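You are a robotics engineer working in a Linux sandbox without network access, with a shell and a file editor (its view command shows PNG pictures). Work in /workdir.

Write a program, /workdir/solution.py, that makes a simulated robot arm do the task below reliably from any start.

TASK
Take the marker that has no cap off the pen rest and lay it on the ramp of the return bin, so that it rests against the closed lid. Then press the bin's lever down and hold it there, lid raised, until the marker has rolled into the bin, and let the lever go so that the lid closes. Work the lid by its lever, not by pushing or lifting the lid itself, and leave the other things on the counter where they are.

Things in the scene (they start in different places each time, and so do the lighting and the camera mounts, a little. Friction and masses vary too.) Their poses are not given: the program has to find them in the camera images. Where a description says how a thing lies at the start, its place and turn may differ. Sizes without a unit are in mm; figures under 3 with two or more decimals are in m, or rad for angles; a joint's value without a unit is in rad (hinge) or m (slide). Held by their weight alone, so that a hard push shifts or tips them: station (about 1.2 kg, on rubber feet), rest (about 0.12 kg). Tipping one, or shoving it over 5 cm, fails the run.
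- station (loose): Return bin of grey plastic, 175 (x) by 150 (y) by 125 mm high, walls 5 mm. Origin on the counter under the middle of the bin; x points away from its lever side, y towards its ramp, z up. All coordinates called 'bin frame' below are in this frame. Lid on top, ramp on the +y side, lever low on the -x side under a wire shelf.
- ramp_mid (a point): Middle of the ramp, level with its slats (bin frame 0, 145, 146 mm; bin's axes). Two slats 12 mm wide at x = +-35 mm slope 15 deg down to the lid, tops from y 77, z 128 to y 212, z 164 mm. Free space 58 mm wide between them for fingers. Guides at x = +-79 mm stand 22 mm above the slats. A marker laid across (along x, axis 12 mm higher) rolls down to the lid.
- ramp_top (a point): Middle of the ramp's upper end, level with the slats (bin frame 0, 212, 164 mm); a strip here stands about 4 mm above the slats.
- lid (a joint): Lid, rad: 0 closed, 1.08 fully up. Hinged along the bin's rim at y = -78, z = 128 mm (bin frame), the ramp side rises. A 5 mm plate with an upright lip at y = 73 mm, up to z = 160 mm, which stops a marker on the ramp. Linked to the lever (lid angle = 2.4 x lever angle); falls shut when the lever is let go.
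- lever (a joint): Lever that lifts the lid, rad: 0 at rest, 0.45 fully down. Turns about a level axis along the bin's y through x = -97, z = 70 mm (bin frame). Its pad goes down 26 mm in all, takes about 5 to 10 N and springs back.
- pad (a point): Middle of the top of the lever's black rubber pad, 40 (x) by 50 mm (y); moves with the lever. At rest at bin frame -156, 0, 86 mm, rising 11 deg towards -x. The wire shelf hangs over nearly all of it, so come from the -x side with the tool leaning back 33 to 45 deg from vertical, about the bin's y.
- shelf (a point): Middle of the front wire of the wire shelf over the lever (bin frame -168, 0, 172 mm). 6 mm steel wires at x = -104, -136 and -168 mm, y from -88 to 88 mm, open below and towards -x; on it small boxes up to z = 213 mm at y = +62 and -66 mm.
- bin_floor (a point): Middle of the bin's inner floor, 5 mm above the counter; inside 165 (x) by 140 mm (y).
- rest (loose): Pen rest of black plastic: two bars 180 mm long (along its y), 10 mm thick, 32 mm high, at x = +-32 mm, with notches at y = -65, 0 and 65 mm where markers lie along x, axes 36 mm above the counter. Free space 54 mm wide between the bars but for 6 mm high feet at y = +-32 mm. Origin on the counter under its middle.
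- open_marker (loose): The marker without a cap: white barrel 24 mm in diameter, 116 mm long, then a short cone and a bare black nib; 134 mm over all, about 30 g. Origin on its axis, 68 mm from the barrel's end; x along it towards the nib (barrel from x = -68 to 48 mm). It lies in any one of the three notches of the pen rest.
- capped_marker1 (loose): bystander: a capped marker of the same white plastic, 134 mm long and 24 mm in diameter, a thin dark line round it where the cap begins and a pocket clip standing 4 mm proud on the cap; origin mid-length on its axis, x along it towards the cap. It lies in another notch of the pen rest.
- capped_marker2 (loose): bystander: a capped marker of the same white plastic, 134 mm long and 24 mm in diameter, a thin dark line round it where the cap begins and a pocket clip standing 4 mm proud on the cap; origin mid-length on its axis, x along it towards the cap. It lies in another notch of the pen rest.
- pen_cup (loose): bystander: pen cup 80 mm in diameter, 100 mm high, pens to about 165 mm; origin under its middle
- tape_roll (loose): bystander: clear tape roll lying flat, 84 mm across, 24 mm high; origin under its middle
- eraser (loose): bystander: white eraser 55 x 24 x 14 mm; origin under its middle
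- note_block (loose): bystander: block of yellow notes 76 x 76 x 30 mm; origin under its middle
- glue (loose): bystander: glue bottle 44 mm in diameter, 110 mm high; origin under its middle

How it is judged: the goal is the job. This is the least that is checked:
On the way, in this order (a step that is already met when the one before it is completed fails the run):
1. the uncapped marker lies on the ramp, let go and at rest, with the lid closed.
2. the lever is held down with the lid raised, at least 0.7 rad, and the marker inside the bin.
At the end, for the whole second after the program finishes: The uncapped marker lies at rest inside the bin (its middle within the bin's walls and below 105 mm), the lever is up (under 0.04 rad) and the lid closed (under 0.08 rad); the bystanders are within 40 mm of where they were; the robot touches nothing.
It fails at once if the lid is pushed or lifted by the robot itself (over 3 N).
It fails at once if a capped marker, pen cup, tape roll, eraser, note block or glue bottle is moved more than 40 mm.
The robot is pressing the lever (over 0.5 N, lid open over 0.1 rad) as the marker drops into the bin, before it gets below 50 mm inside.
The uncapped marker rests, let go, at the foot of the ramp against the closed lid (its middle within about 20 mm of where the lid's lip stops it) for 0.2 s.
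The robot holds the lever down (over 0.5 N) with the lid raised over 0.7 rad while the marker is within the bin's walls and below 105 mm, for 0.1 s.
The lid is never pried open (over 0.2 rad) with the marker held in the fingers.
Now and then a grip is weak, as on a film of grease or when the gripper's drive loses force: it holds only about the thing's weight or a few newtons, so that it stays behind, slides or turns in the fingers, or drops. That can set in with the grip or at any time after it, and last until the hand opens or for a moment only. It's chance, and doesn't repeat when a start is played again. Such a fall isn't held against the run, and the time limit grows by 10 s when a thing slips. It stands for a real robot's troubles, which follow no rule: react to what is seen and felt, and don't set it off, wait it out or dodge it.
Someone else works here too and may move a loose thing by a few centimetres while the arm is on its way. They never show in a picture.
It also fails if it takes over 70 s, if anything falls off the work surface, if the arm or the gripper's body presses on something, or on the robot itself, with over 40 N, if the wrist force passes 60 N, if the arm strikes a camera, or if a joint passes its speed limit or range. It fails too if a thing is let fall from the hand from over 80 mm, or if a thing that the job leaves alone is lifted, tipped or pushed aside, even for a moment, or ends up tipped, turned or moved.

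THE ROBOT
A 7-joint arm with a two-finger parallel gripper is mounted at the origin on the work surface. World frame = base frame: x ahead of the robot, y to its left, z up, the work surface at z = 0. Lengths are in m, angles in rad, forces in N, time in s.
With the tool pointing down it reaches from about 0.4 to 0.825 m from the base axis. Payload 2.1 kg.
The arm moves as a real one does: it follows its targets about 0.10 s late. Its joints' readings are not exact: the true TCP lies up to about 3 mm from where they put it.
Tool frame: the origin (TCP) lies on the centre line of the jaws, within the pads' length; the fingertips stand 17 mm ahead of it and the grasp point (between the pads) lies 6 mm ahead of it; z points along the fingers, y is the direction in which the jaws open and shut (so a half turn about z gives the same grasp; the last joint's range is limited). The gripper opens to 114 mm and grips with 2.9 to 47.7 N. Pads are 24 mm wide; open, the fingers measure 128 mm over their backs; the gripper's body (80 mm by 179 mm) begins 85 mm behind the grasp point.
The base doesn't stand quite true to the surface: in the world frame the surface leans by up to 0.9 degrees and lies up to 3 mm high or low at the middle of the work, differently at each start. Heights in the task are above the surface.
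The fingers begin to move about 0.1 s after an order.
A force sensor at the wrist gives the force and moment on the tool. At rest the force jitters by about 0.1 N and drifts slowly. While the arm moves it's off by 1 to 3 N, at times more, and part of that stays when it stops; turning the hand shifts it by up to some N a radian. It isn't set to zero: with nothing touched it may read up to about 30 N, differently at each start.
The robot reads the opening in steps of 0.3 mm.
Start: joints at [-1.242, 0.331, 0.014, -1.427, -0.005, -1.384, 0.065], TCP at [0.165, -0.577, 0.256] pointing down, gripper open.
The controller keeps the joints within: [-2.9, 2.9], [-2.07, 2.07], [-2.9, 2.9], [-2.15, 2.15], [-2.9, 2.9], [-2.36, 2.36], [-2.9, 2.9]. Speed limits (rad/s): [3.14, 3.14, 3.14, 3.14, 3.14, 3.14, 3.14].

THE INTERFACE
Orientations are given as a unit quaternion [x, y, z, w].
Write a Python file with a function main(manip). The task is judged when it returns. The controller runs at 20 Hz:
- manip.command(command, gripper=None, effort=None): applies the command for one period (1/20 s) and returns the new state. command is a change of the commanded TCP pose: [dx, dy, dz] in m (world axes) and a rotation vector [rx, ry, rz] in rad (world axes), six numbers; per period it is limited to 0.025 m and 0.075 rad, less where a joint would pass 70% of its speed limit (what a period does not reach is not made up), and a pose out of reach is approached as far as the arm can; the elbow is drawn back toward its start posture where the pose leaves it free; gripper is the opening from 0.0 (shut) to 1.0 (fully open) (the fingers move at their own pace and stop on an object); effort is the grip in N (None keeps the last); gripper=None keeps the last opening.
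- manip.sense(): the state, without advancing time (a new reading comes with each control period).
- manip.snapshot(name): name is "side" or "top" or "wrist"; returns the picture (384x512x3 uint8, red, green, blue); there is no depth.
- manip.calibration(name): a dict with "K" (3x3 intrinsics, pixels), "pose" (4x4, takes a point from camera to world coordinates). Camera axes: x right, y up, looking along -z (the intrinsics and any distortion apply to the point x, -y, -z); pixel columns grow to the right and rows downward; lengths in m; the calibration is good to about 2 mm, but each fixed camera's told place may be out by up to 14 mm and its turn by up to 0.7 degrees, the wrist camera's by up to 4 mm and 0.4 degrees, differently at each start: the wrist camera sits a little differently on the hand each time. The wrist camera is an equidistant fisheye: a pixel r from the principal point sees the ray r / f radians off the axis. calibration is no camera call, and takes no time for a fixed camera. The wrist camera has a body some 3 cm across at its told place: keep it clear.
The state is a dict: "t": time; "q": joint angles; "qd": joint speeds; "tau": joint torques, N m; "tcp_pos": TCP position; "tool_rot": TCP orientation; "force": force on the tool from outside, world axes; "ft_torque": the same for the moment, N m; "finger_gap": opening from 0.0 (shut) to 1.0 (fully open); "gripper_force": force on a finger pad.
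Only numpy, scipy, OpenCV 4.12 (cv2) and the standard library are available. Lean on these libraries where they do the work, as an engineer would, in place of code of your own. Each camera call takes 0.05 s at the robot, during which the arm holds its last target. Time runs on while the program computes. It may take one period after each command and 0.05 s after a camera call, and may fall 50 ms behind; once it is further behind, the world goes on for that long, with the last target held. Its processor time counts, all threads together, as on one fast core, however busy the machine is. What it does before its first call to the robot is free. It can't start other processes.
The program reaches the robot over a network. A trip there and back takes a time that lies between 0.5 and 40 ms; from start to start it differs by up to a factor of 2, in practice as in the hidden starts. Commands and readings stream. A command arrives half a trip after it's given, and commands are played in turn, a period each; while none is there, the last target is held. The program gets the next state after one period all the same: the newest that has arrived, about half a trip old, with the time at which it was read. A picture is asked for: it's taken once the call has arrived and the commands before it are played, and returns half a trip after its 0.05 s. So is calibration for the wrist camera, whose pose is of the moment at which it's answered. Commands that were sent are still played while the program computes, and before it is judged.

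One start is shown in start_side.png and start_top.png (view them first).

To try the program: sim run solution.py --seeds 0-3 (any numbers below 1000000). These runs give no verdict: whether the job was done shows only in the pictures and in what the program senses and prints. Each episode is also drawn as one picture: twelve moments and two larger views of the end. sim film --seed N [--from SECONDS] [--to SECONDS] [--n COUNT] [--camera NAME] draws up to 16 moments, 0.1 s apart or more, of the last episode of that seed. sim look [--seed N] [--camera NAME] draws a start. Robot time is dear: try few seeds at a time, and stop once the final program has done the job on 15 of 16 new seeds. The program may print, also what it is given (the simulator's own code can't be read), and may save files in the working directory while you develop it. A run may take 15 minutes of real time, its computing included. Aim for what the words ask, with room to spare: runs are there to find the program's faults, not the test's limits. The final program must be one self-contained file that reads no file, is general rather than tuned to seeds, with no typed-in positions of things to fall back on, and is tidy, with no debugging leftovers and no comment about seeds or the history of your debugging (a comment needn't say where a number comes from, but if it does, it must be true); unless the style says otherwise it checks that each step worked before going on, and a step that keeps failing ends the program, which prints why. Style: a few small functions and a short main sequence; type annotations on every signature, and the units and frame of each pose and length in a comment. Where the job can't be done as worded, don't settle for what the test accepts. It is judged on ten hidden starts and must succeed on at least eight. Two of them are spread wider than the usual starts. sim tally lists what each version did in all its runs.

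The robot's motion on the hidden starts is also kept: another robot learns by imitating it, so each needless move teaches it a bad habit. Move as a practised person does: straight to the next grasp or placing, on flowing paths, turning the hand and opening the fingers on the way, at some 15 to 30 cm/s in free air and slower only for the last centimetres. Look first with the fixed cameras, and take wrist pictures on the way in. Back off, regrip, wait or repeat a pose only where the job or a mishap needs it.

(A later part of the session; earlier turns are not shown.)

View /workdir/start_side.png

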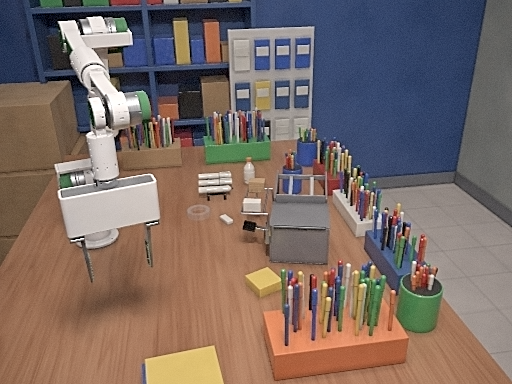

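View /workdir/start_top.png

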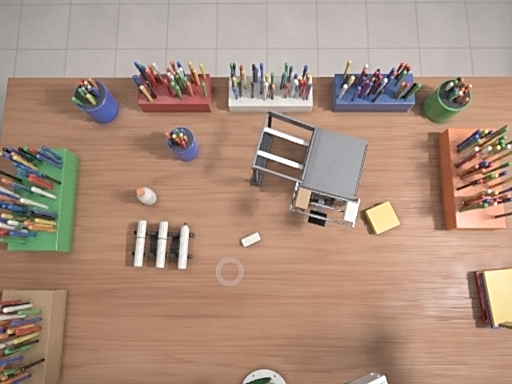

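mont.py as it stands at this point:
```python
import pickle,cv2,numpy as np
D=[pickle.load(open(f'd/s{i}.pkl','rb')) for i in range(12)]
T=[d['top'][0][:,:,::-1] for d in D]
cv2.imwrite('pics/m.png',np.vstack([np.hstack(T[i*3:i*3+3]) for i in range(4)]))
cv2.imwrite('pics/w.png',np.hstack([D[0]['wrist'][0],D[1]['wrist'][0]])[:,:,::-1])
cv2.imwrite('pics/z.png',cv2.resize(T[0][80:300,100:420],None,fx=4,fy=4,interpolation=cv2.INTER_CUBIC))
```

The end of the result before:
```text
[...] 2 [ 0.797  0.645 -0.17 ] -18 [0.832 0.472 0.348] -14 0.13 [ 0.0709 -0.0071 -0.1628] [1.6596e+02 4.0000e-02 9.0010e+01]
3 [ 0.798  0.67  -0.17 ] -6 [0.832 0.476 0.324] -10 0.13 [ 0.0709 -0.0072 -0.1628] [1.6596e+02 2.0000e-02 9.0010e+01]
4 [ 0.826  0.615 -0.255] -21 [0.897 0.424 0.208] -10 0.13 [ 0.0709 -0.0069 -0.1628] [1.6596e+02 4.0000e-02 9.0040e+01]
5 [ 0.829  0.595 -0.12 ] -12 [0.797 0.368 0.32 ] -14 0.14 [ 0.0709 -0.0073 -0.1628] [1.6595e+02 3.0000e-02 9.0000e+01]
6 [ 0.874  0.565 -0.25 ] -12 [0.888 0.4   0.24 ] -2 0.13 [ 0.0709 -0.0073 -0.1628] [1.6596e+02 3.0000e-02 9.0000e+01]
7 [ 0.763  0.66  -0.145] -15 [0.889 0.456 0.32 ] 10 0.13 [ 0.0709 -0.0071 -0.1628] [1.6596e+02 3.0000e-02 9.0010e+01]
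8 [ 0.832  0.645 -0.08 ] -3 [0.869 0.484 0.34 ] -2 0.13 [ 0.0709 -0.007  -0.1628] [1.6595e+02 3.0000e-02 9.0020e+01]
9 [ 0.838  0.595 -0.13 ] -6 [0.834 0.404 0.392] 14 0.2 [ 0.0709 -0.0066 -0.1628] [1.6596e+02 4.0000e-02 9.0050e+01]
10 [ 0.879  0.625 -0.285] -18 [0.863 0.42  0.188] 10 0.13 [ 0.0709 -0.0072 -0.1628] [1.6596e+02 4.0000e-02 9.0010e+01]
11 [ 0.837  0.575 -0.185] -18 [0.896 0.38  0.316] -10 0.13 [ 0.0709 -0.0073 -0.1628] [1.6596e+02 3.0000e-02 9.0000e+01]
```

```bash
cd /workdir; sed '/^if __name__/,$d' lib0.py > survey.py; cat >> survey.py <<'E'
import pickle,time
def main(m):
    s=m.sense(); L=[]; I=[]
    def snap(n):
        a=m.sense(); im=m.snapshot(n); b=m.sense(); c=m.calibration(n); I.append((n,im,c,a,b,m.sense())); return im,c
    b,r=coarse(*snap('top'))
    st={'p':s['tcp_pos'].copy(),'R':Rot.from_quat(s['tool_rot'])}
    def go(p,R,T,g=None,shots=()):
        p0,R0=st['p'],st['R']; rv=(R*R0.inv()).as_rotvec(); n=int(T*20); u0=0
        for i in range(1,n+1):
            u=i/n; u=u*u*(3-2*u)
            s=m.command(np.r_[(p-p0)*(u-u0),rv*(u-u0)],g); u0=u; L.append((s,p0+(p-p0)*u,(Rot.from_rotvec(rv*u)*R0).as_quat()))
            if i in shots: snap('wrist')
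        st['p'],st['R']=p,R
        for i in range(6): L.append((m.command(np.zeros(6)),p,R.as_quat()))
    def tool(yaw,lean=0): return Rot.from_euler('z',yaw)*Rot.from_euler('y',-lean)*Rot.from_euler('x',np.pi)
    def at(o,p): return np.r_[o[1],o[2],0]+Rot.from_euler('z',o[3]).apply(p)
    go(np.array([.45,-.2,.3]),tool(-.5),2)
    go(at(r,[0,0,.2]),tool(r[3]),2.5,.55,(15,30,40,45)); snap('wrist')
    go(at(r,[0,0,.11]),tool(r[3]),1,shots=(10,)); snap('wrist')
    go(at(r,[0,0,.27]),tool(r[3]),1,0)
    go(at(b,[0,.12,.27]),tool(b[3]),1.8,shots=(20,)); snap('wrist'); snap('top'); snap('side')
    go(at(b,[0,.11,.2]),tool(b[3]),.8); snap('wrist')
    go(at(b,[-.1,.05,.28]),tool(b[3],.3),1); snap('wrist')
    go(at(b,[-.23,0,.2]),tool(b[3],.62),1.5); snap('wrist')
    go(at(b,[-.2,0,.135]),tool(b[3],.66),1); snap('wrist'); snap('top'); snap('side')
    print(L[-1])
    pickle.dump((L,I,b,r),open('d/v.pkl','wb'))
E
for s in 0 6; do sim run survey.py --seeds $s; mv d/v.pkl d/v$s.pkl; done
cat > show.py <<'E'
import pickle,cv2,numpy as np,sys
L,I,b,r=pickle.load(open(sys.argv[1],'rb'))
T=[i[1][:,:,::-1] for i in I[1:]]
while len(T)%4: T.append(T[0]*0)
cv2.imwrite('pics/m.png',np.vstack([np.hstack(T[i:i+4]) for i in range(0,len(T),4)]))
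for n,im,c,a,b_,e in I: print(n,a['t'],b_['t'],e['t'])
E
python3 show.py d/v0.pkl
```

View /workdir/pics/m.png

```text
seed 0: ran (17.71 s, 0.17 s of it while the program computed)
  peaks (forces smoothed over 0.04 s; joint_speed as a share of its limit): {'wrist_N': 3.74, 'joint_speed': 0.7}
  printed:
    ({'t': 16.15, 'q': array([ 1.00077897, -0.09431219, -1.04842197, -2.14902562, -0.50154974,
           -0.54127502,  0.66508266]), 'qd': array([ 8.74570336e-06, -8.06305364e-03, -7.84776590e-04,  4.37886054e-04,
            2.18720028e-03, -1.48800825e-05,  5.57164212e-04]), 'tau': array([ 1.25503012, -2.88404125, -0.09693355,  8.71293998, -0.31746156,
            1.00473087, -0.09580667]), 'tcp_pos': array([ 0.47596698, -0.16662062,  0.19366137]), 'tool_rot': array([ 0.94344097, -0.17451993,  0.27619265,  0.05638759]), 'force': array([ -1.61236505,   5.58603308, -17.44825936]), 'ft_torque': array([0.2655676 , 0.70911142, 0.12965115]), 'gripper_force': 0.0, 'finger_gap': 0.00503787211555399}, array([ 0.42828391, -0.15832641,  0.135     ]), array([ 0.93020078, -0.17240252,  0.3186169 ,  0.05905215]))
seed 0 drawn, picture: /workdir/pics/film_13_0.png
1 run
seed 6: ran (17.62 s, 0.07 s of it while the program computed)
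  peaks (forces smoothed over 0.04 s; joint_speed as a share of its limit): {'wrist_N': 3.08, 'joint_speed': 0.7}
  printed:
    ({'t': 16.1667, 'q': array([ 0.44125456, -0.13068579, -0.88425133, -2.14924567,  0.11633775,
           -0.51452429, -0.35202453]), 'qd': array([-0.00038446, -0.01087042, -0.00023139,  0.00061923, -0.00071094,
            0.00023254, -0.00088114]), 'tau': array([ 0.22178026, -3.72853092,  0.20768925,  9.63627904,  0.09289086,
            1.19848036,  0.04401485]), 'tcp_pos': array([ 0.41479999, -0.23900995,  0.18758602]), 'tool_rot': array([ 0.95271577, -0.09601518,  0.28740774,  0.0225951 ]), 'force': array([-7.74657171,  9.38147968, -0.55105908]), 'ft_torque': array([ 0.44161807,  0.55450131, -0.2732724 ]), 'gripper_force': 0.0, 'finger_gap': 0.00503787211555399}, array([ 0.36937048, -0.20841766,  0.135     ]), array([ 0.94085982, -0.09888835,  0.32226789,  0.03387172]))
seed 6 drawn, picture: /workdir/pics/film_14_6.png
1 run
top 0.0 0.05 0.05
wrist 3.1667 3.2167 3.2167
wrist 3.9667 4.025 4.025
wrist 4.525 4.575 4.575
wrist 4.825 4.875 4.875
wrist 5.425 5.4833 5.4833
wrist 5.9833 6.0333 6.0333
wrist 6.8333 6.8833 6.8833
wrist 9.1833 9.2333 9.2417
wrist 10.3417 10.3917 10.3917
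top 10.3917 10.4417 10.4417
side 10.4417 10.4917 10.4917
wrist 11.5917 11.6417 11.65
wrist 12.95 13.0 13.0
wrist 14.8 14.85 14.85
wrist 16.15 16.2 16.2
top 16.2 16.2583 16.2583
side 16.2583 16.3083 16.3083
```

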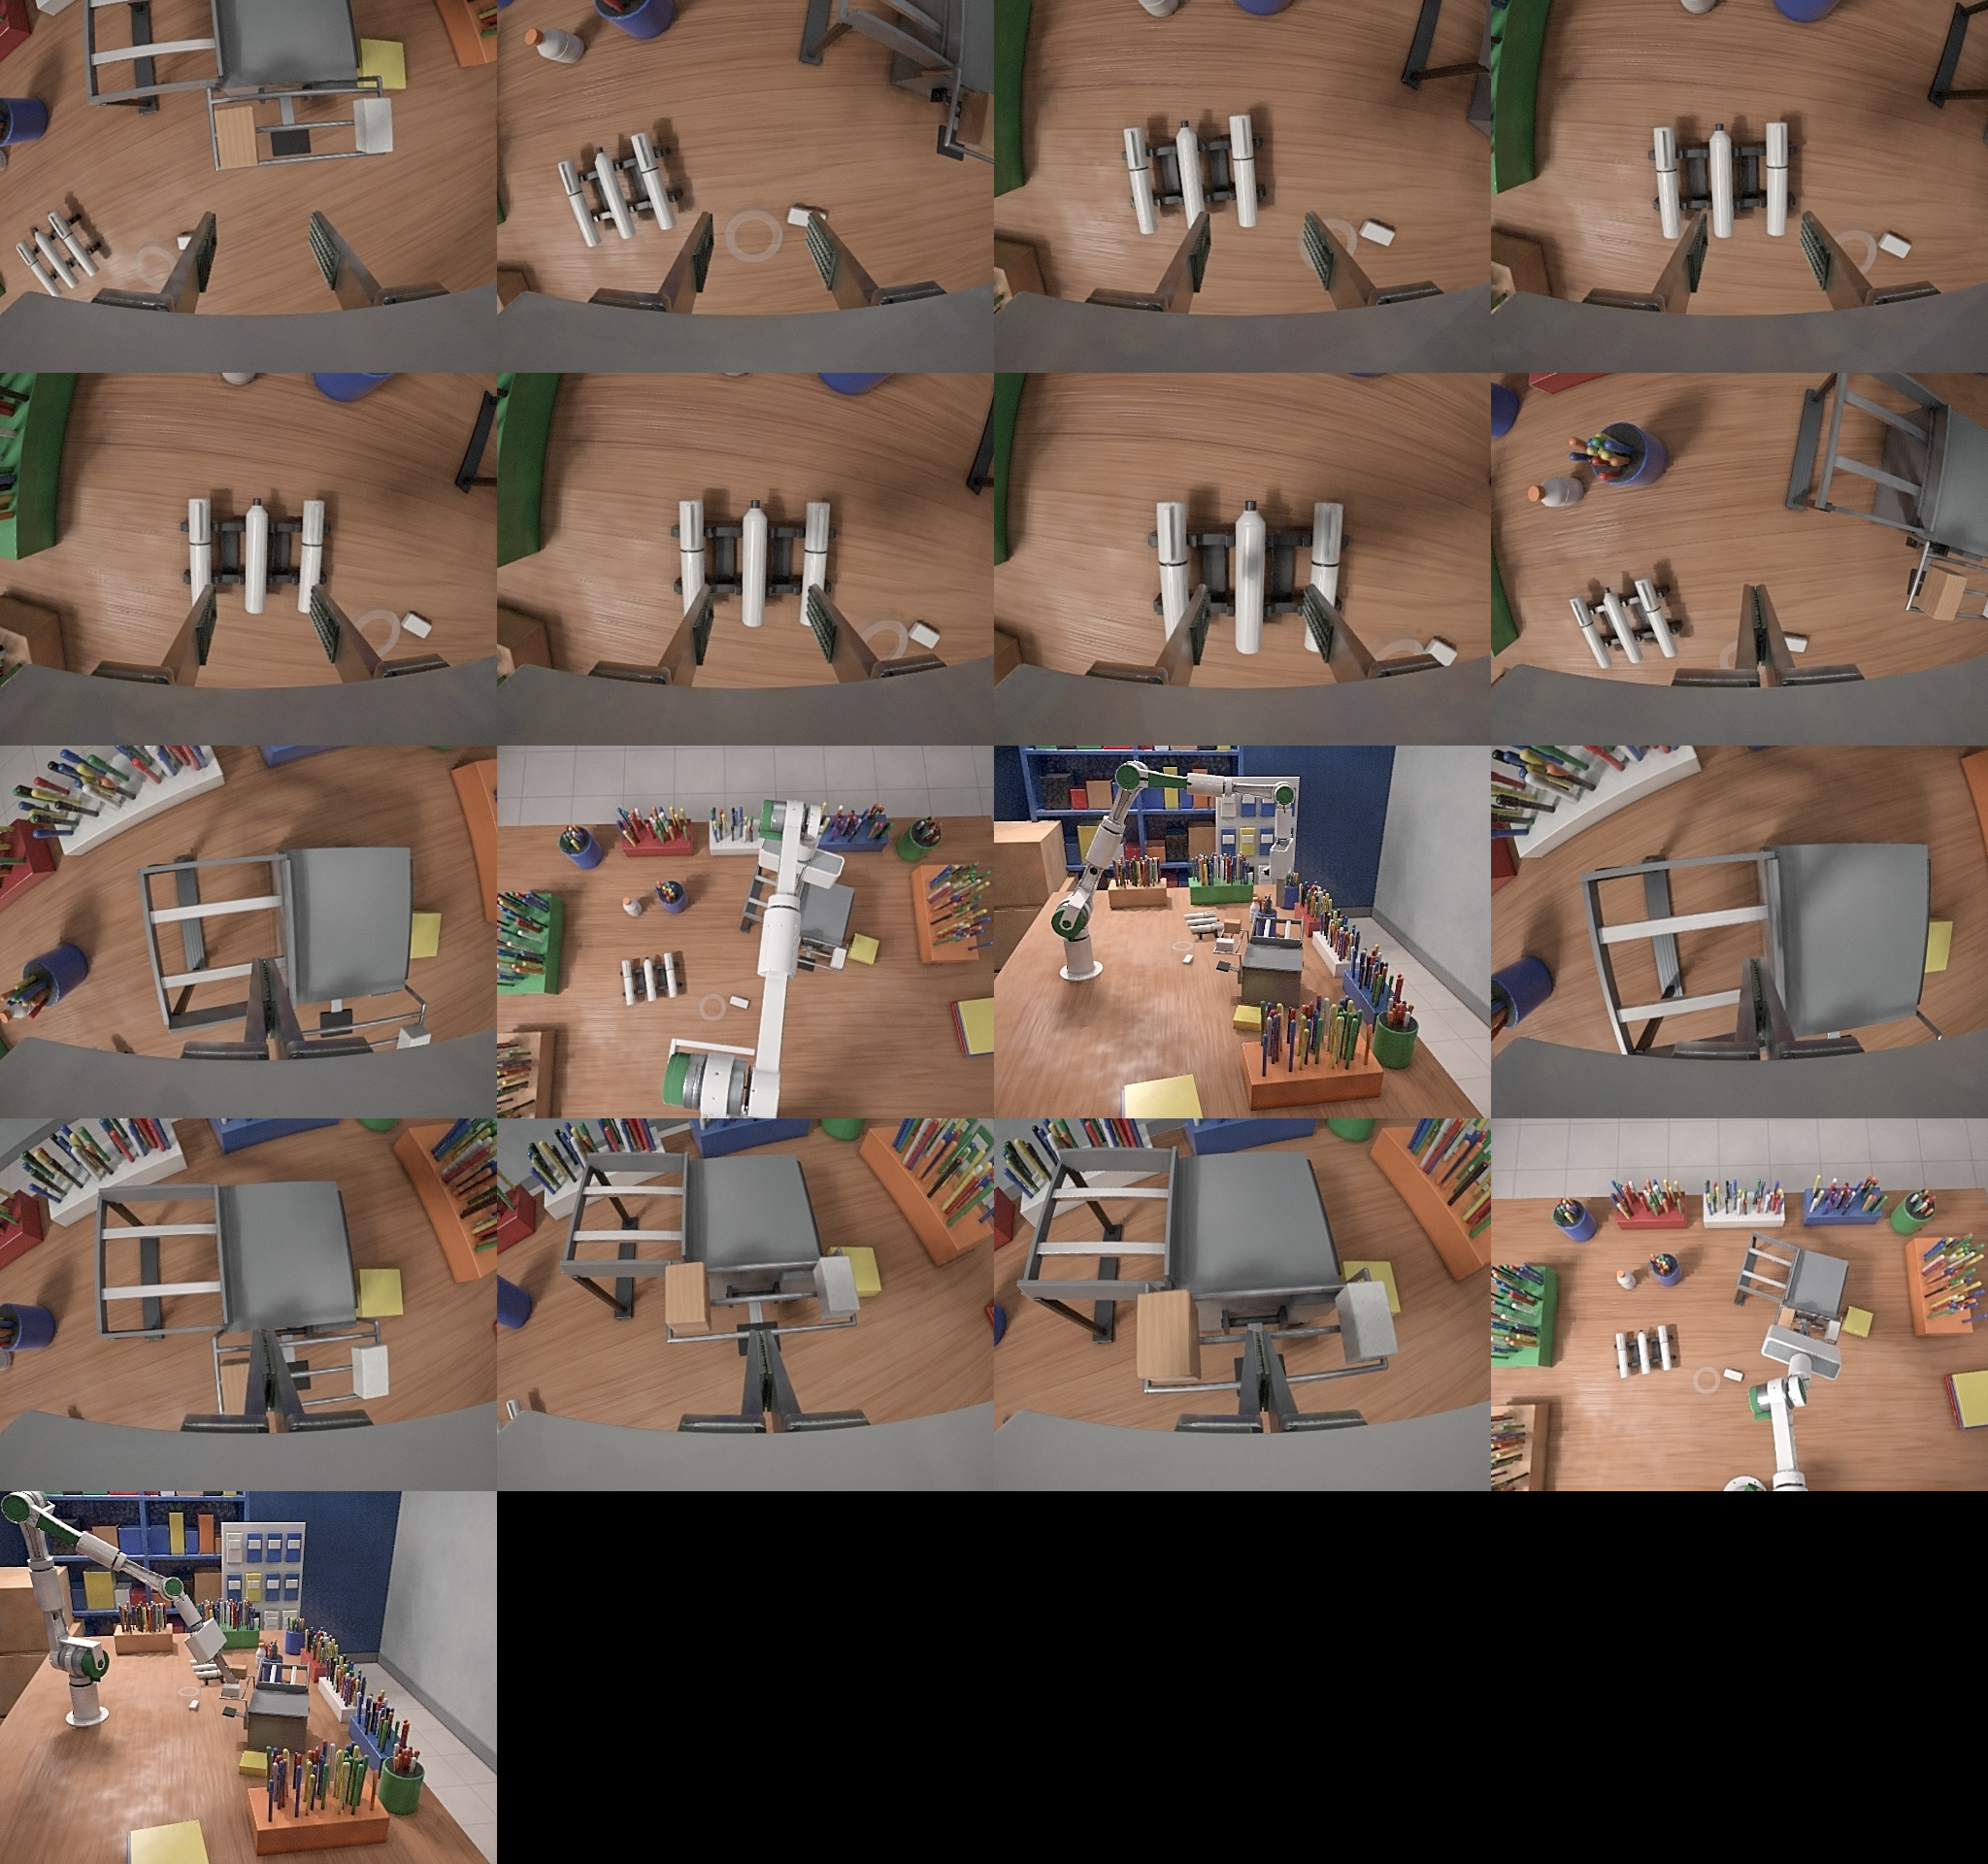

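```bash
cd /workdir; cat > kin.py <<'E'
import pickle,numpy as np
from scipy.spatial.transform import Rotation as Rot
from scipy.optimize import least_squares
np.set_printoptions(precision=4,suppress=True,linewidth=170)
L=sum([pickle.load(open(f'd/v{s}.pkl','rb'))[0] for s in (0,6)],[])
Q=np.array([l[0]['q'] for l in L]);P=np.array([l[0]['tcp_pos'] for l in L]);R=Rot.from_quat([l[0]['tool_rot'] for l in L])
import itertools
best=[]
for sg in itertools.product([1,-1],repeat=7):
    Rs=[Rot.identity(len(Q))]
    for j in range(7): Rs.append(Rs[-1]*Rot.from_euler('zy'[j%2],(sg[j]*Q[:,j])[:,None]))
    D=Rs[-1].inv()*R; e=(D*D[0].inv()).magnitude().mean(); best.append((e,sg,Rs,D[0]))
best.sort(key=lambda a:a[0]); print([(b[0],b[1]) for b in best[:4]]); e,sg,Rs,D=best[0]; print(D.as_matrix())
A=np.concatenate([Rs[k].as_matrix()[:,:,2:] for k in (0,2,4,6)],2).reshape(-1,4)
x=np.linalg.lstsq(A,P.ravel())[0]; print(x,np.abs(A@x-P.ravel()).max())
A=np.concatenate([Rs[k].as_matrix() for k in (0,2,4,6)],2).reshape(-1,12)
x=np.linalg.lstsq(A,P.ravel())[0]; print(x,np.abs(A@x-P.ravel()).max())
for l in L[:330:4]: print(round(l[0]['t'],2),l[0]['q'].round(2),(l[0]['tcp_pos']-l[1])*1e3,l[0]['force'].round(1),round(l[0]['finger_gap'],3))
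E
python3 kin.py
```

```text
[(np.float64(2.6497156617425644e-16), (1, 1, 1, -1, 1, -1, 1)), (np.float64(0.15623716662373674), (1, 1, 1, -1, -1, -1, 1)), (np.float64(0.26511888069910206), (1, -1, 1, 1, 1, 1, 1)), (np.float64(0.27221895101124177), (1, -1, 1, 1, -1, -1, -1))]
[[-1. -0.  0.]
 [ 0. -1. -0.]
 [ 0. -0.  1.]]
[0.1389 0.517  0.4507 0.2894] 0.06780149994960483
[ 0.     -0.      0.2136  0.      0.0664  0.475  -0.     -0.0673  0.4515  0.     -0.0361  0.3232] 1.1102230246251565e-15
0.17 [-1.24  0.33  0.02 -1.43 -0.   -1.38  0.07] [-0.331  -0.65   -0.0575] [  4.1   8.  -12.9] 1.0
0.37 [-1.23  0.32  0.01 -1.44 -0.   -1.38  0.06] [-12.7298 -11.3221   0.2872] [  3.1   9.  -12.6] 1.0
0.57 [-1.2   0.28  0.03 -1.49 -0.01 -1.38  0.06] [-17.0751 -18.4824   1.7907] [  3.3   9.4 -15.9] 1.0
0.77 [-1.13  0.22  0.06 -1.55 -0.01 -1.37  0.06] [-14.4943 -21.4082   1.8676] [ -0.2   7.2 -11. ] 1.0
0.97 [-1.06  0.15  0.09 -1.62 -0.01 -1.37  0.06] [-19.1191 -25.5504   1.7996] [ -0.3   6.5 -15.1] 1.0
1.17 [-0.97  0.09  0.13 -1.67 -0.01 -1.38  0.08] [-19.143  -25.9936   1.8669] [  1.9   7.3 -14.8] 1.0
1.37 [-0.88  0.05  0.18 -1.69 -0.01 -1.39  0.1 ] [-17.9821 -23.9542   2.1507] [ -0.3  10.8 -14.9] 1.0
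1.57 [-0.79  0.03  0.22 -1.7  -0.01 -1.4   0.13] [-16.191  -20.5167   2.4821] [ -1.8   7.4 -13.2] 1.0
1.77 [-0.71  0.03  0.26 -1.7  -0.01 -1.42  0.15] [-14.9509 -13.6062   0.875 ] [ -2.    9.6 -14.7] 1.0
1.97 [-0.64  0.03  0.28 -1.68 -0.01 -1.42  0.17] [-10.0763  -6.4861   3.2957] [ -0.7   6.2 -13.8] 1.0
2.17 [-0.6   0.04  0.28 -1.66 -0.02 -1.43  0.17] [-3.2666 -0.024   4.5743] [ -2.2   7.1 -13.9] 1.0
2.37 [-0.58  0.05  0.25 -1.66 -0.02 -1.43  0.17] [-3.4003 -2.0401  4.5104] [ -2.6   6.7 -14. ] 1.0
2.57 [-0.56  0.05  0.23 -1.66 -0.02 -1.43  0.17] [-3.7913 -7.2701  5.4749] [ -2.1   6.4 -13.4] 0.975
2.77 [-0.53  0.04  0.22 -1.67 -0.02 -1.42  0.18] [ -3.7809 -16.9964   6.9213] [ -0.9   8.2 -14.9] 0.753
2.97 [-0.47  0.02  0.22 -1.71 -0.01 -1.41  0.2 ] [ -3.4041 -21.171    7.9981] [ -1.9   6.6 -12.5] 0.562
3.17 [-0.4  -0.01  0.24 -1.75 -0.01 -1.39  0.22] [ -3.0249 -24.5799   9.1055] [ -3.8   5.6 -14.5] 0.549
3.42 [-0.32 -0.03  0.26 -1.8  -0.01 -1.37  0.26] [ -5.1204 -31.2204   9.8968] [ -5.6   3.3 -12.1] 0.549
3.62 [-0.23 -0.04  0.3  -1.83  0.   -1.34  0.31] [ -1.8959 -27.0349  10.2042] [ -4.7   4.6 -15.4] 0.549
3.82 [-0.13 -0.03  0.34 -1.85  0.   -1.31  0.36] [ -2.9185 -26.3901  11.6117] [ -2.    4.5 -13.7] 0.549
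4.08 [-0.02 -0.01  0.39 -1.86 -0.   -1.28  0.43] [ -4.1877 -14.8384   9.3802] [ -4.6   4.5 -12.6] 0.549
4.28 [ 0.05  0.03  0.4  -1.85 -0.02 -1.27  0.47] [ -5.6341 -29.5468   8.3853] [ -3.9   2.2 -11.8] 0.549
4.47 [ 0.14  0.07  0.43 -1.82 -0.04 -1.25  0.52] [ -5.4582 -21.721    7.7446] [ -4.4   4.4 -15. ] 0.549
4.72 [ 0.21  0.12  0.43 -1.79 -0.06 -1.24  0.55] [ -4.7832 -20.9988   7.0326] [ -5.4   2.1 -13.4] 0.549
4.97 [ 0.28  0.16  0.43 -1.76 -0.08 -1.23  0.56] [-5.3117 -7.5084  5.9734] [ -5.5   1.5 -13.5] 0.549
5.17 [ 0.31  0.17  0.4  -1.75 -0.08 -1.23  0.57] [-1.7954 -5.9464  4.5929] [ -6.   1. -14.] 0.549
5.38 [ 0.34  0.18  0.38 -1.74 -0.08 -1.23  0.57] [-4.0566 -0.7679  4.7065] [ -5.6   2.6 -13.5] 0.549
5.63 [ 0.37  0.18  0.34 -1.74 -0.07 -1.23  0.56] [-2.1917 -3.8337  8.9973] [ -6.1   2.4 -13.6] 0.549
5.83 [ 0.39  0.2   0.31 -1.75 -0.07 -1.19  0.56] [-0.6629 -2.5981 16.025 ] [ -4.9   1.3 -13.6] 0.549
6.08 [ 0.43  0.22  0.29 -1.79 -0.08 -1.14  0.56] [-5.1238  0.1397 12.454 ] [ -5.6   3.1 -14.1] 0.549
6.28 [ 0.45  0.25  0.26 -1.81 -0.08 -1.08  0.56] [-3.4809 -1.1354 14.623 ] [ -7.1   1.9 -13.2] 0.549
6.48 [ 0.47  0.27  0.24 -1.83 -0.08 -1.04  0.56] [-3.3399 -2.3933  8.799 ] [ -6.3   1.8 -13.7] 0.549
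6.68 [ 0.48  0.28  0.22 -1.83 -0.08 -1.03  0.56] [-3.5906 -2.5691  4.3574] [ -4.9   2.3 -13.3] 0.549
6.93 [ 0.5   0.28  0.19 -1.83 -0.07 -1.03  0.55] [-4.6737 -3.5252  2.2787] [ -5.6   2.6 -13.3] 0.549
7.13 [ 0.51  0.27  0.18 -1.82 -0.06 -1.06  0.55] [ -4.3512  -3.2594 -11.2992] [ -6.2   2.6 -12.9] 0.421
7.33 [ 0.52  0.24  0.17 -1.77 -0.05 -1.14  0.54] [ -3.4994  -2.6671 -17.4702] [ -4.7   1.5 -14. ] 0.186
7.53 [ 0.53  0.2   0.16 -1.7  -0.04 -1.24  0.53] [ -3.1429  -2.4056 -17.3775] [ -5.2   3.2 -13.9] 0.008
7.73 [ 0.54  0.18  0.15 -1.63 -0.04 -1.33  0.52] [ -2.9279  -2.2444 -10.4643] [ -6.1   3.6 -13. ] 0.005
7.93 [ 0.55  0.17  0.14 -1.59 -0.03 -1.38  0.52] [-2.929  -2.2428  2.2393] [ -5.4   3.4 -12.8] 0.005
8.13 [ 0.56  0.17  0.13 -1.59 -0.03 -1.38  0.51] [-3.4457 -2.5943  4.2173] [ -5.4   2.2 -13.8] 0.005
8.33 [ 0.56  0.17  0.11 -1.59 -0.03 -1.38  0.51] [-6.8109  4.1095  4.9886] [ -5.6   1.4 -12.9] 0.005
8.53 [ 0.55  0.17  0.08 -1.59 -0.02 -1.38  0.49] [-12.3937  15.8266   5.1105] [ -5.6   4.2 -14.5] 0.005
8.73 [ 0.49  0.17  0.03 -1.58 -0.01 -1.38  0.44] [-15.7998  22.0292   5.5886] [ -3.4   3.7 -12.2] 0.005
8.93 [ 0.41  0.19 -0.02 -1.56 -0.   -1.38  0.39] [-17.6095  26.3967   5.7195] [ -8.5   3.7 -12.6] 0.005
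9.13 [ 0.32  0.23 -0.07 -1.51  0.01 -1.39  0.32] [-18.454   27.7559   5.7846] [ -3.7   3.  -12.1] 0.005
9.39 [ 0.21  0.29 -0.11 -1.44  0.03 -1.41  0.27] [-18.7731  26.9536   5.7086] [ -6.1   6.  -12.7] 0.005
9.59 [ 0.1   0.36 -0.13 -1.35  0.04 -1.42  0.23] [-15.772   21.1557   5.6375] [ -0.4   4.2 -12. ] 0.005
9.79 [ 0.02  0.43 -0.13 -1.26  0.05 -1.45  0.21] [-12.5341  12.3161   5.5132] [ -4.1   6.4 -13.2] 0.005
9.99 [-0.04  0.47 -0.12 -1.2   0.05 -1.47  0.21] [-7.892  -0.0076  5.4655] [ -4.1   7.2 -14.6] 0.005
10.19 [-0.06  0.48 -0.11 -1.18  0.04 -1.47  0.21] [-3.7511 -3.4555  4.972 ] [ -3.1   6.8 -13.2] 0.005
10.54 [-0.06  0.48 -0.09 -1.18  0.04 -1.47  0.22] [-2.2106 -0.9677  4.9654] [ -2.8   5.9 -13.4] 0.005
10.74 [-0.07  0.48 -0.08 -1.2   0.03 -1.46  0.22] [-1.6742 -0.9865 12.889 ] [ -2.5   5.1 -12.7] 0.005
10.94 [-0.08  0.48 -0.08 -1.24  0.03 -1.41  0.22] [-2.5018 -1.0088 17.7683] [ -2.5   5.2 -13.9] 0.005
11.14 [-0.09  0.49 -0.07 -1.29  0.03 -1.36  0.21] [-3.0698 -1.433  14.8127] [ -4.4   5.9 -13.2] 0.005
11.34 [-0.09  0.5  -0.07 -1.31  0.03 -1.33  0.21] [-3.5108 -2.4079  5.893 ] [ -3.4   6.1 -14.2] 0.005
11.54 [-0.1   0.5  -0.06 -1.31  0.02 -1.33  0.21] [-3.1005 -2.4654  4.3521] [ -3.1   5.9 -13.8] 0.005
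11.8 [-0.1   0.49 -0.05 -1.32  0.02 -1.32  0.22] [ 1.9907 -1.3245 -1.9611] [ -2.8   6.1 -13.8] 0.005
12.0 [-0.1   0.42 -0.06 -1.4   0.01 -1.27  0.21] [ 9.6807  0.0747 -6.5379] [ -2.    4.7 -15.3] 0.005
12.2 [-0.08  0.3  -0.09 -1.52 -0.01 -1.19  0.21] [10.1519  0.4635 -7.4422] [ -2.4   4.5 -12.8] 0.005
12.4 [-0.06  0.17 -0.11 -1.64 -0.03 -1.12  0.21] [ 7.6207 -0.1163 -5.1391] [ -4.5   6.7 -16.6] 0.005
12.6 [-0.05  0.08 -0.13 -1.72 -0.06 -1.07  0.22] [ 0.1245 -1.5696  0.2461] [ -2.5   7.1 -14.7] 0.005
12.8 [-0.05  0.05 -0.13 -1.74 -0.07 -1.05  0.22] [-4.2482 -2.7466  4.2426] [ -2.4   6.3 -15.6] 0.005
13.05 [-0.05  0.05 -0.13 -1.74 -0.07 -1.05  0.22] [-2.9646 -1.8964  4.2769] [ -2.2   5.5 -15.6] 0.005
13.25 [-0.05  0.04 -0.12 -1.76 -0.07 -1.03  0.23] [ 2.2946 -2.3868  7.4565] [ -2.1   5.9 -15.8] 0.005
13.45 [-0.04 -0.01 -0.13 -1.84 -0.09 -0.96  0.24] [ 6.3584 -2.1827 10.0265] [ -2.3   7.  -14.2] 0.005
13.65 [-0.03 -0.08 -0.13 -1.96 -0.13 -0.87  0.27] [ 8.3043 -2.6729 11.5832] [ -2.9   5.7 -16.9] 0.005
13.85 [-0.02 -0.17 -0.14 -2.08 -0.18 -0.77  0.31] [ 6.8529 -6.8266 11.8181] [ -2.9   5.6 -16. ] 0.005
14.05 [ 0.25 -0.22 -0.36 -2.14 -0.32 -0.73  0.45] [13.559  -5.3694 19.7547] [ -1.8   6.1 -17.2] 0.005
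14.25 [ 0.68 -0.31 -0.65 -2.15 -0.55 -0.81  0.69] [23.3348 -2.544  38.6177] [ -1.4   5.4 -17.3] 0.005
14.45 [ 0.94 -0.42 -0.79 -2.15 -0.71 -0.9   0.85] [32.5084 -4.0494 48.3097] [ -1.6   5.5 -17.4] 0.005
14.65 [ 0.93 -0.41 -0.79 -2.15 -0.71 -0.9   0.84] [32.6422 -6.9221 49.1237] [ -1.8   5.1 -17.1] 0.005
14.9 [ 0.93 -0.41 -0.78 -2.15 -0.71 -0.9   0.84] [33.3329 -4.7247 49.6199] [ -1.7   5.1 -17.3] 0.005
15.1 [ 0.95 -0.4  -0.8  -2.15 -0.72 -0.88  0.84] [33.7737 -1.6447 56.3889] [ -2.2   6.3 -16.2] 0.005
15.3 [ 0.95 -0.34 -0.85 -2.15 -0.69 -0.81  0.82] [36.096  -2.8678 61.94  ] [ -2.4   5.2 -17.6] 0.005
15.5 [ 0.95 -0.25 -0.91 -2.15 -0.63 -0.7   0.77] [40.2879 -4.2329 64.8823] [ -1.4   4.8 -16.4] 0.005
15.7 [ 0.97 -0.15 -0.99 -2.15 -0.56 -0.6   0.71] [44.3043 -6.0769 63.807 ] [ -1.4   5.4 -17. ] 0.005
15.9 [ 1.   -0.1  -1.04 -2.15 -0.51 -0.55  0.67] [47.2589 -7.8313 58.9764] [ -1.5   5.6 -17.8] 0.005
16.1 [ 1.   -0.09 -1.05 -2.15 -0.5  -0.54  0.67] [47.6744 -8.3246 58.6403] [ -1.3   5.7 -17.1] 0.005
0.28 [-1.24  0.33  0.02 -1.43 -0.   -1.38  0.06] [-4.1284 -5.5138 -0.4862] [-4.8 10.3  0.7] 1.0
0.47 [-1.22  0.3   0.02 -1.46 -0.01 -1.38  0.06] [-11.8942 -14.3927   1.0933] [-4.2  8.7 -0.6] 1.0
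0.68 [-1.17  0.25  0.04 -1.52 -0.01 -1.37  0.06] [-15.1283 -20.0652   1.9651] [-3.7 10.4  0.4] 1.0
0.88 [-1.1   0.18  0.07 -1.58 -0.01 -1.37  0.06] [-17.7313 -23.926    1.8577] [-2.9 10.2  1.2] 1.0
1.07 [-1.02  0.12  0.1  -1.64 -0.01 -1.37  0.07] [-18.8837 -26.1422   1.8237] [-6.   9.5  0.8] 1.0
1.27 [-0.92  0.07  0.15 -1.68 -0.01 -1.38  0.09] [-19.1517 -26.2414   1.9999] [-4.   8.6  1.9] 1.0
```

```bash
cd /workdir; cat > z.py <<'E'
import pickle,cv2,numpy as np
L,I,b,r=pickle.load(open('d/v0.pkl','rb'))
def c(im,x0,y0,w,h,f): return cv2.resize(im[y0:y0+h,x0:x0+w,::-1],None,fx=f,fy=f,interpolation=cv2.INTER_CUBIC)
a=c(I[-1][1],170,100,200,150,4); b_=c(I[0][1],0,0,1,1,1)
s=pickle.load(open('d/s8.pkl','rb'))
row1=np.hstack([a,c(s['side'][0],190,140,160,120,5)])
row2=np.hstack([c(s['side'][0],0,110,266,200,3)[:600,:798],c(I[8][1],246,0,266,200,3),np.zeros((600,4,3),np.uint8)])
row3=np.hstack([c(I[-3][1],10,10,400,300,2),c(I[1][1],40,0,400,300,2)])
cv2.imwrite('pics/z.png',np.vstack([row1,row2,row3]))
E
python3 z.py
```

View /workdir/pics/z.png

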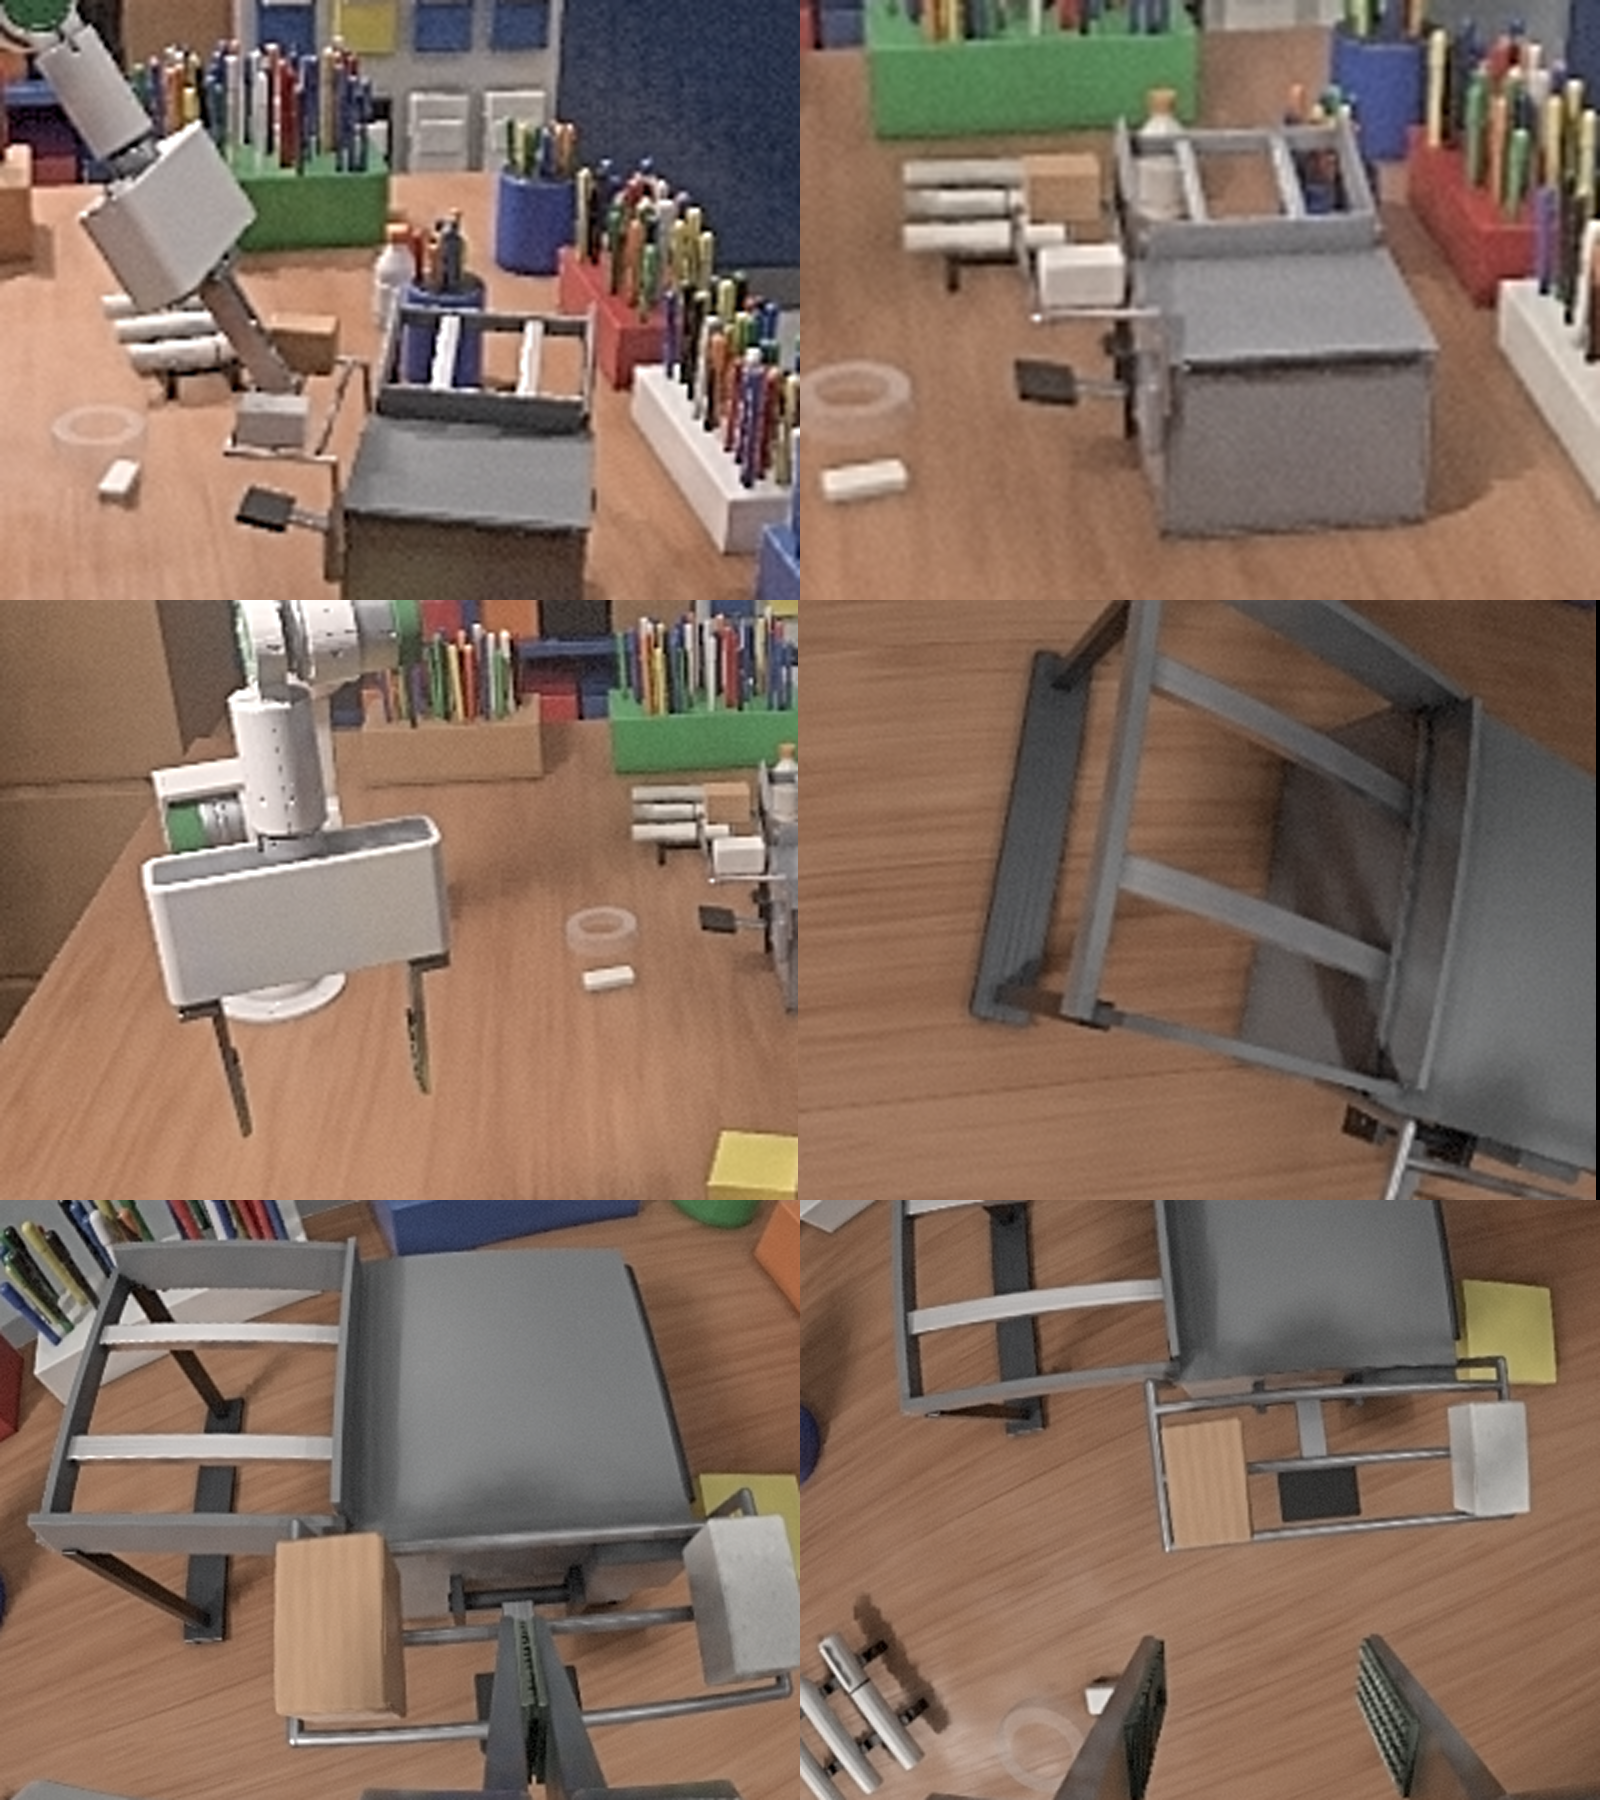

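```bash
cd /workdir; cat > opt.py <<'E'
import numpy as np, itertools
from scipy.spatial.transform import Rotation as Rot
from scipy.optimize import least_squares
np.set_printoptions(precision=3,suppress=True,linewidth=170)
SG=[1,1,1,-1,1,-1,1]; OFF={1:[0,.0664,.475],3:[0,-.0673,.4515],5:[0,-.0361,.3232]}
def rz(a): return np.array([[np.cos(a),-np.sin(a),0],[np.sin(a),np.cos(a),0],[0,0,1]])
def ry(a): return np.array([[np.cos(a),0,np.sin(a)],[0,1,0],[-np.sin(a),0,np.cos(a)]])
def fk(q):
    R=np.eye(3);p=np.array([0,0,.2136])
    for j in range(7):
        R=R@(ry if j%2 else rz)(SG[j]*q[j])
        if j in OFF: p=p+R@OFF[j]
    return p,R@np.diag([-1,-1,1.])
def ik(p,R,q0=None,free=False):
    def full(x): return x if free else np.r_[x[:2],.014,x[2:]]
    def f(x):
        a,B=fk(full(x)); return np.r_[a-p,.1*(B-R).ravel()]
    if q0 is None: q0=np.array([np.arctan2(p[1],p[0]),.1,0,-1.9,0,-1.,0])
    lim=np.array([2.9,2.07,2.9,2.15,2.9,2.36,2.9])
    r=least_squares(f,q0,bounds=(-lim,lim)) if free else least_squares(f,np.delete(q0,2),method='lm')
    return full(r.x),np.linalg.norm(r.fun)
def tool(back,side,roll):  # bin frame
    return (Rot.from_euler('y',-back,degrees=True)*Rot.from_euler('x',-side,degrees=True)*Rot.from_euler('z',roll,degrees=True)*Rot.from_euler('x',np.pi)).as_matrix()
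def tool2(lean,az,roll): # lean from vertical toward azimuth (0=-x, +90=+y); roll about own axis from untwisted
    ax=np.array([-np.sin(np.radians(az)),-np.cos(np.radians(az)),0])
    return (Rot.from_rotvec(ax*np.radians(lean))*Rot.from_euler('z',roll,degrees=True)*Rot.from_euler('x',np.pi)).as_matrix()
def box(x0,x1,y0,y1,z0,z1,s=6):
    g=[np.linspace(a,b,max(2,int((b-a)/s)+1)) for a,b in((x0,x1),(y0,y1),(z0,z1))]
    return np.stack(np.meshgrid(*g),-1).reshape(-1,3)
OBS=np.vstack([box(-171,-165,-91,91,169,175),box(-171,-90,85,91,169,175),box(-171,-90,-91,-85,169,175),box(-139,-133,-91,91,169,175),box(-166,-108,42,84,175,213,10),box(-160,-112,-86,-46,175,213,10),
 box(-98,-88,85,91,40,172),box(-98,-88,-91,-85,40,172),box(-90,-88,-78,78,0,160,10),box(-84,-80,75,215,120,190,10),box(-95,-70,195,220,0,165,10)])
PARTS=[((-40,-90,-170),(40,90,-79)),((-14,-12,-79),(14,12,-10)),((56,-22,-178),(86,8,-148)),((-35,-35,-290),(35,35,-170)),((-60,-80,-370),(60,80,-270))]
def clear(p,R):
    l=(OBS-p)@R; out=[]; zz=[]
    for lo,hi in PARTS:
        out.append(np.linalg.norm(np.maximum(np.maximum(np.array(lo)-l,l-hi),0),axis=1).min())
        zz.append((np.array(list(itertools.product(*zip(lo,hi))))@R.T+p)[:,2].min())
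    return np.array(out),min(zz[0],zz[2],zz[3],zz[4])
def tcp(c,R):
    C=np.array([[x,y,17] for x in(-12,12) for y in(-4,4)])@R.T
    return c-C[C[:,2].argmin()]
def reach(p,R,r,dy):
    return ik(np.array([r,0,0])+rz(dy)@p/1e3,rz(dy)@R)
if __name__=='__main__':
    for r in (.6,.65,.69):
        R=tool2(33,0,0); p=tcp(np.array([-156,0,60]),R); rs=np.random.default_rng(0)
        print('back lean',r,min(ik(np.array([r,0,0])+p/1e3,R,rs.uniform(-1,1,7)*[2,1,2,0,2,1,2]+[0,0,0,-2,0,0,0],True)[1] for _ in range(25)))
    res=[]
    for lean in range(25,75,5):
      for az in list(range(-90,-29,5))+list(range(30,91,5)):
        best=None
        for roll in range(-90,91,10):
            R=tool2(lean,az,roll); cs=[clear(tcp(np.array([-160,np.sign(az)*8,z]),R),R) for z in(58,97)]
            c=min(min(c[0].min(),c[1]-32) for c in cs)
            if best is None or c>best[0]: best=(c,roll,R)
        c,roll,R=best
        if c<5: continue
        p=tcp(np.array([-160,np.sign(az)*8,58]),R)
        qs=[reach(p,R,r,np.radians(d))[0] for r,d in((.6,0),(.6,-10),(.6,10),(.57,0),(.66,0))]
        if qs[4][3]>-2.15: print(lean,az,roll,round(c),np.array([q[3] for q in qs]),qs[0])
E
python3 opt.py; python3 - <<'E'
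import numpy as np
for x,y,a in [(.675,-.05,-3),(.615,-.23,-21),(.645,-.17,-18),(.67,-.17,-6),(.615,-.255,-21),(.595,-.12,-12),(.565,-.25,-12),(.66,-.145,-15),(.645,-.08,-3),(.595,-.13,-6),(.625,-.285,-18),(.575,-.185,-18)]: print(round(np.hypot(x,y),3),round(a-np.degrees(np.arctan2(y,x))))
E
```

```text
back lean 0.6 0.022489052783869902
back lean 0.65 0.004115475071966255
back lean 0.69 6.541844783470356e-14
0.677 1
0.657 0
0.667 -3
0.691 8
0.666 2
0.607 -1
0.618 12
0.676 -3
0.65 4
0.609 6
0.687 7
0.604 0
```

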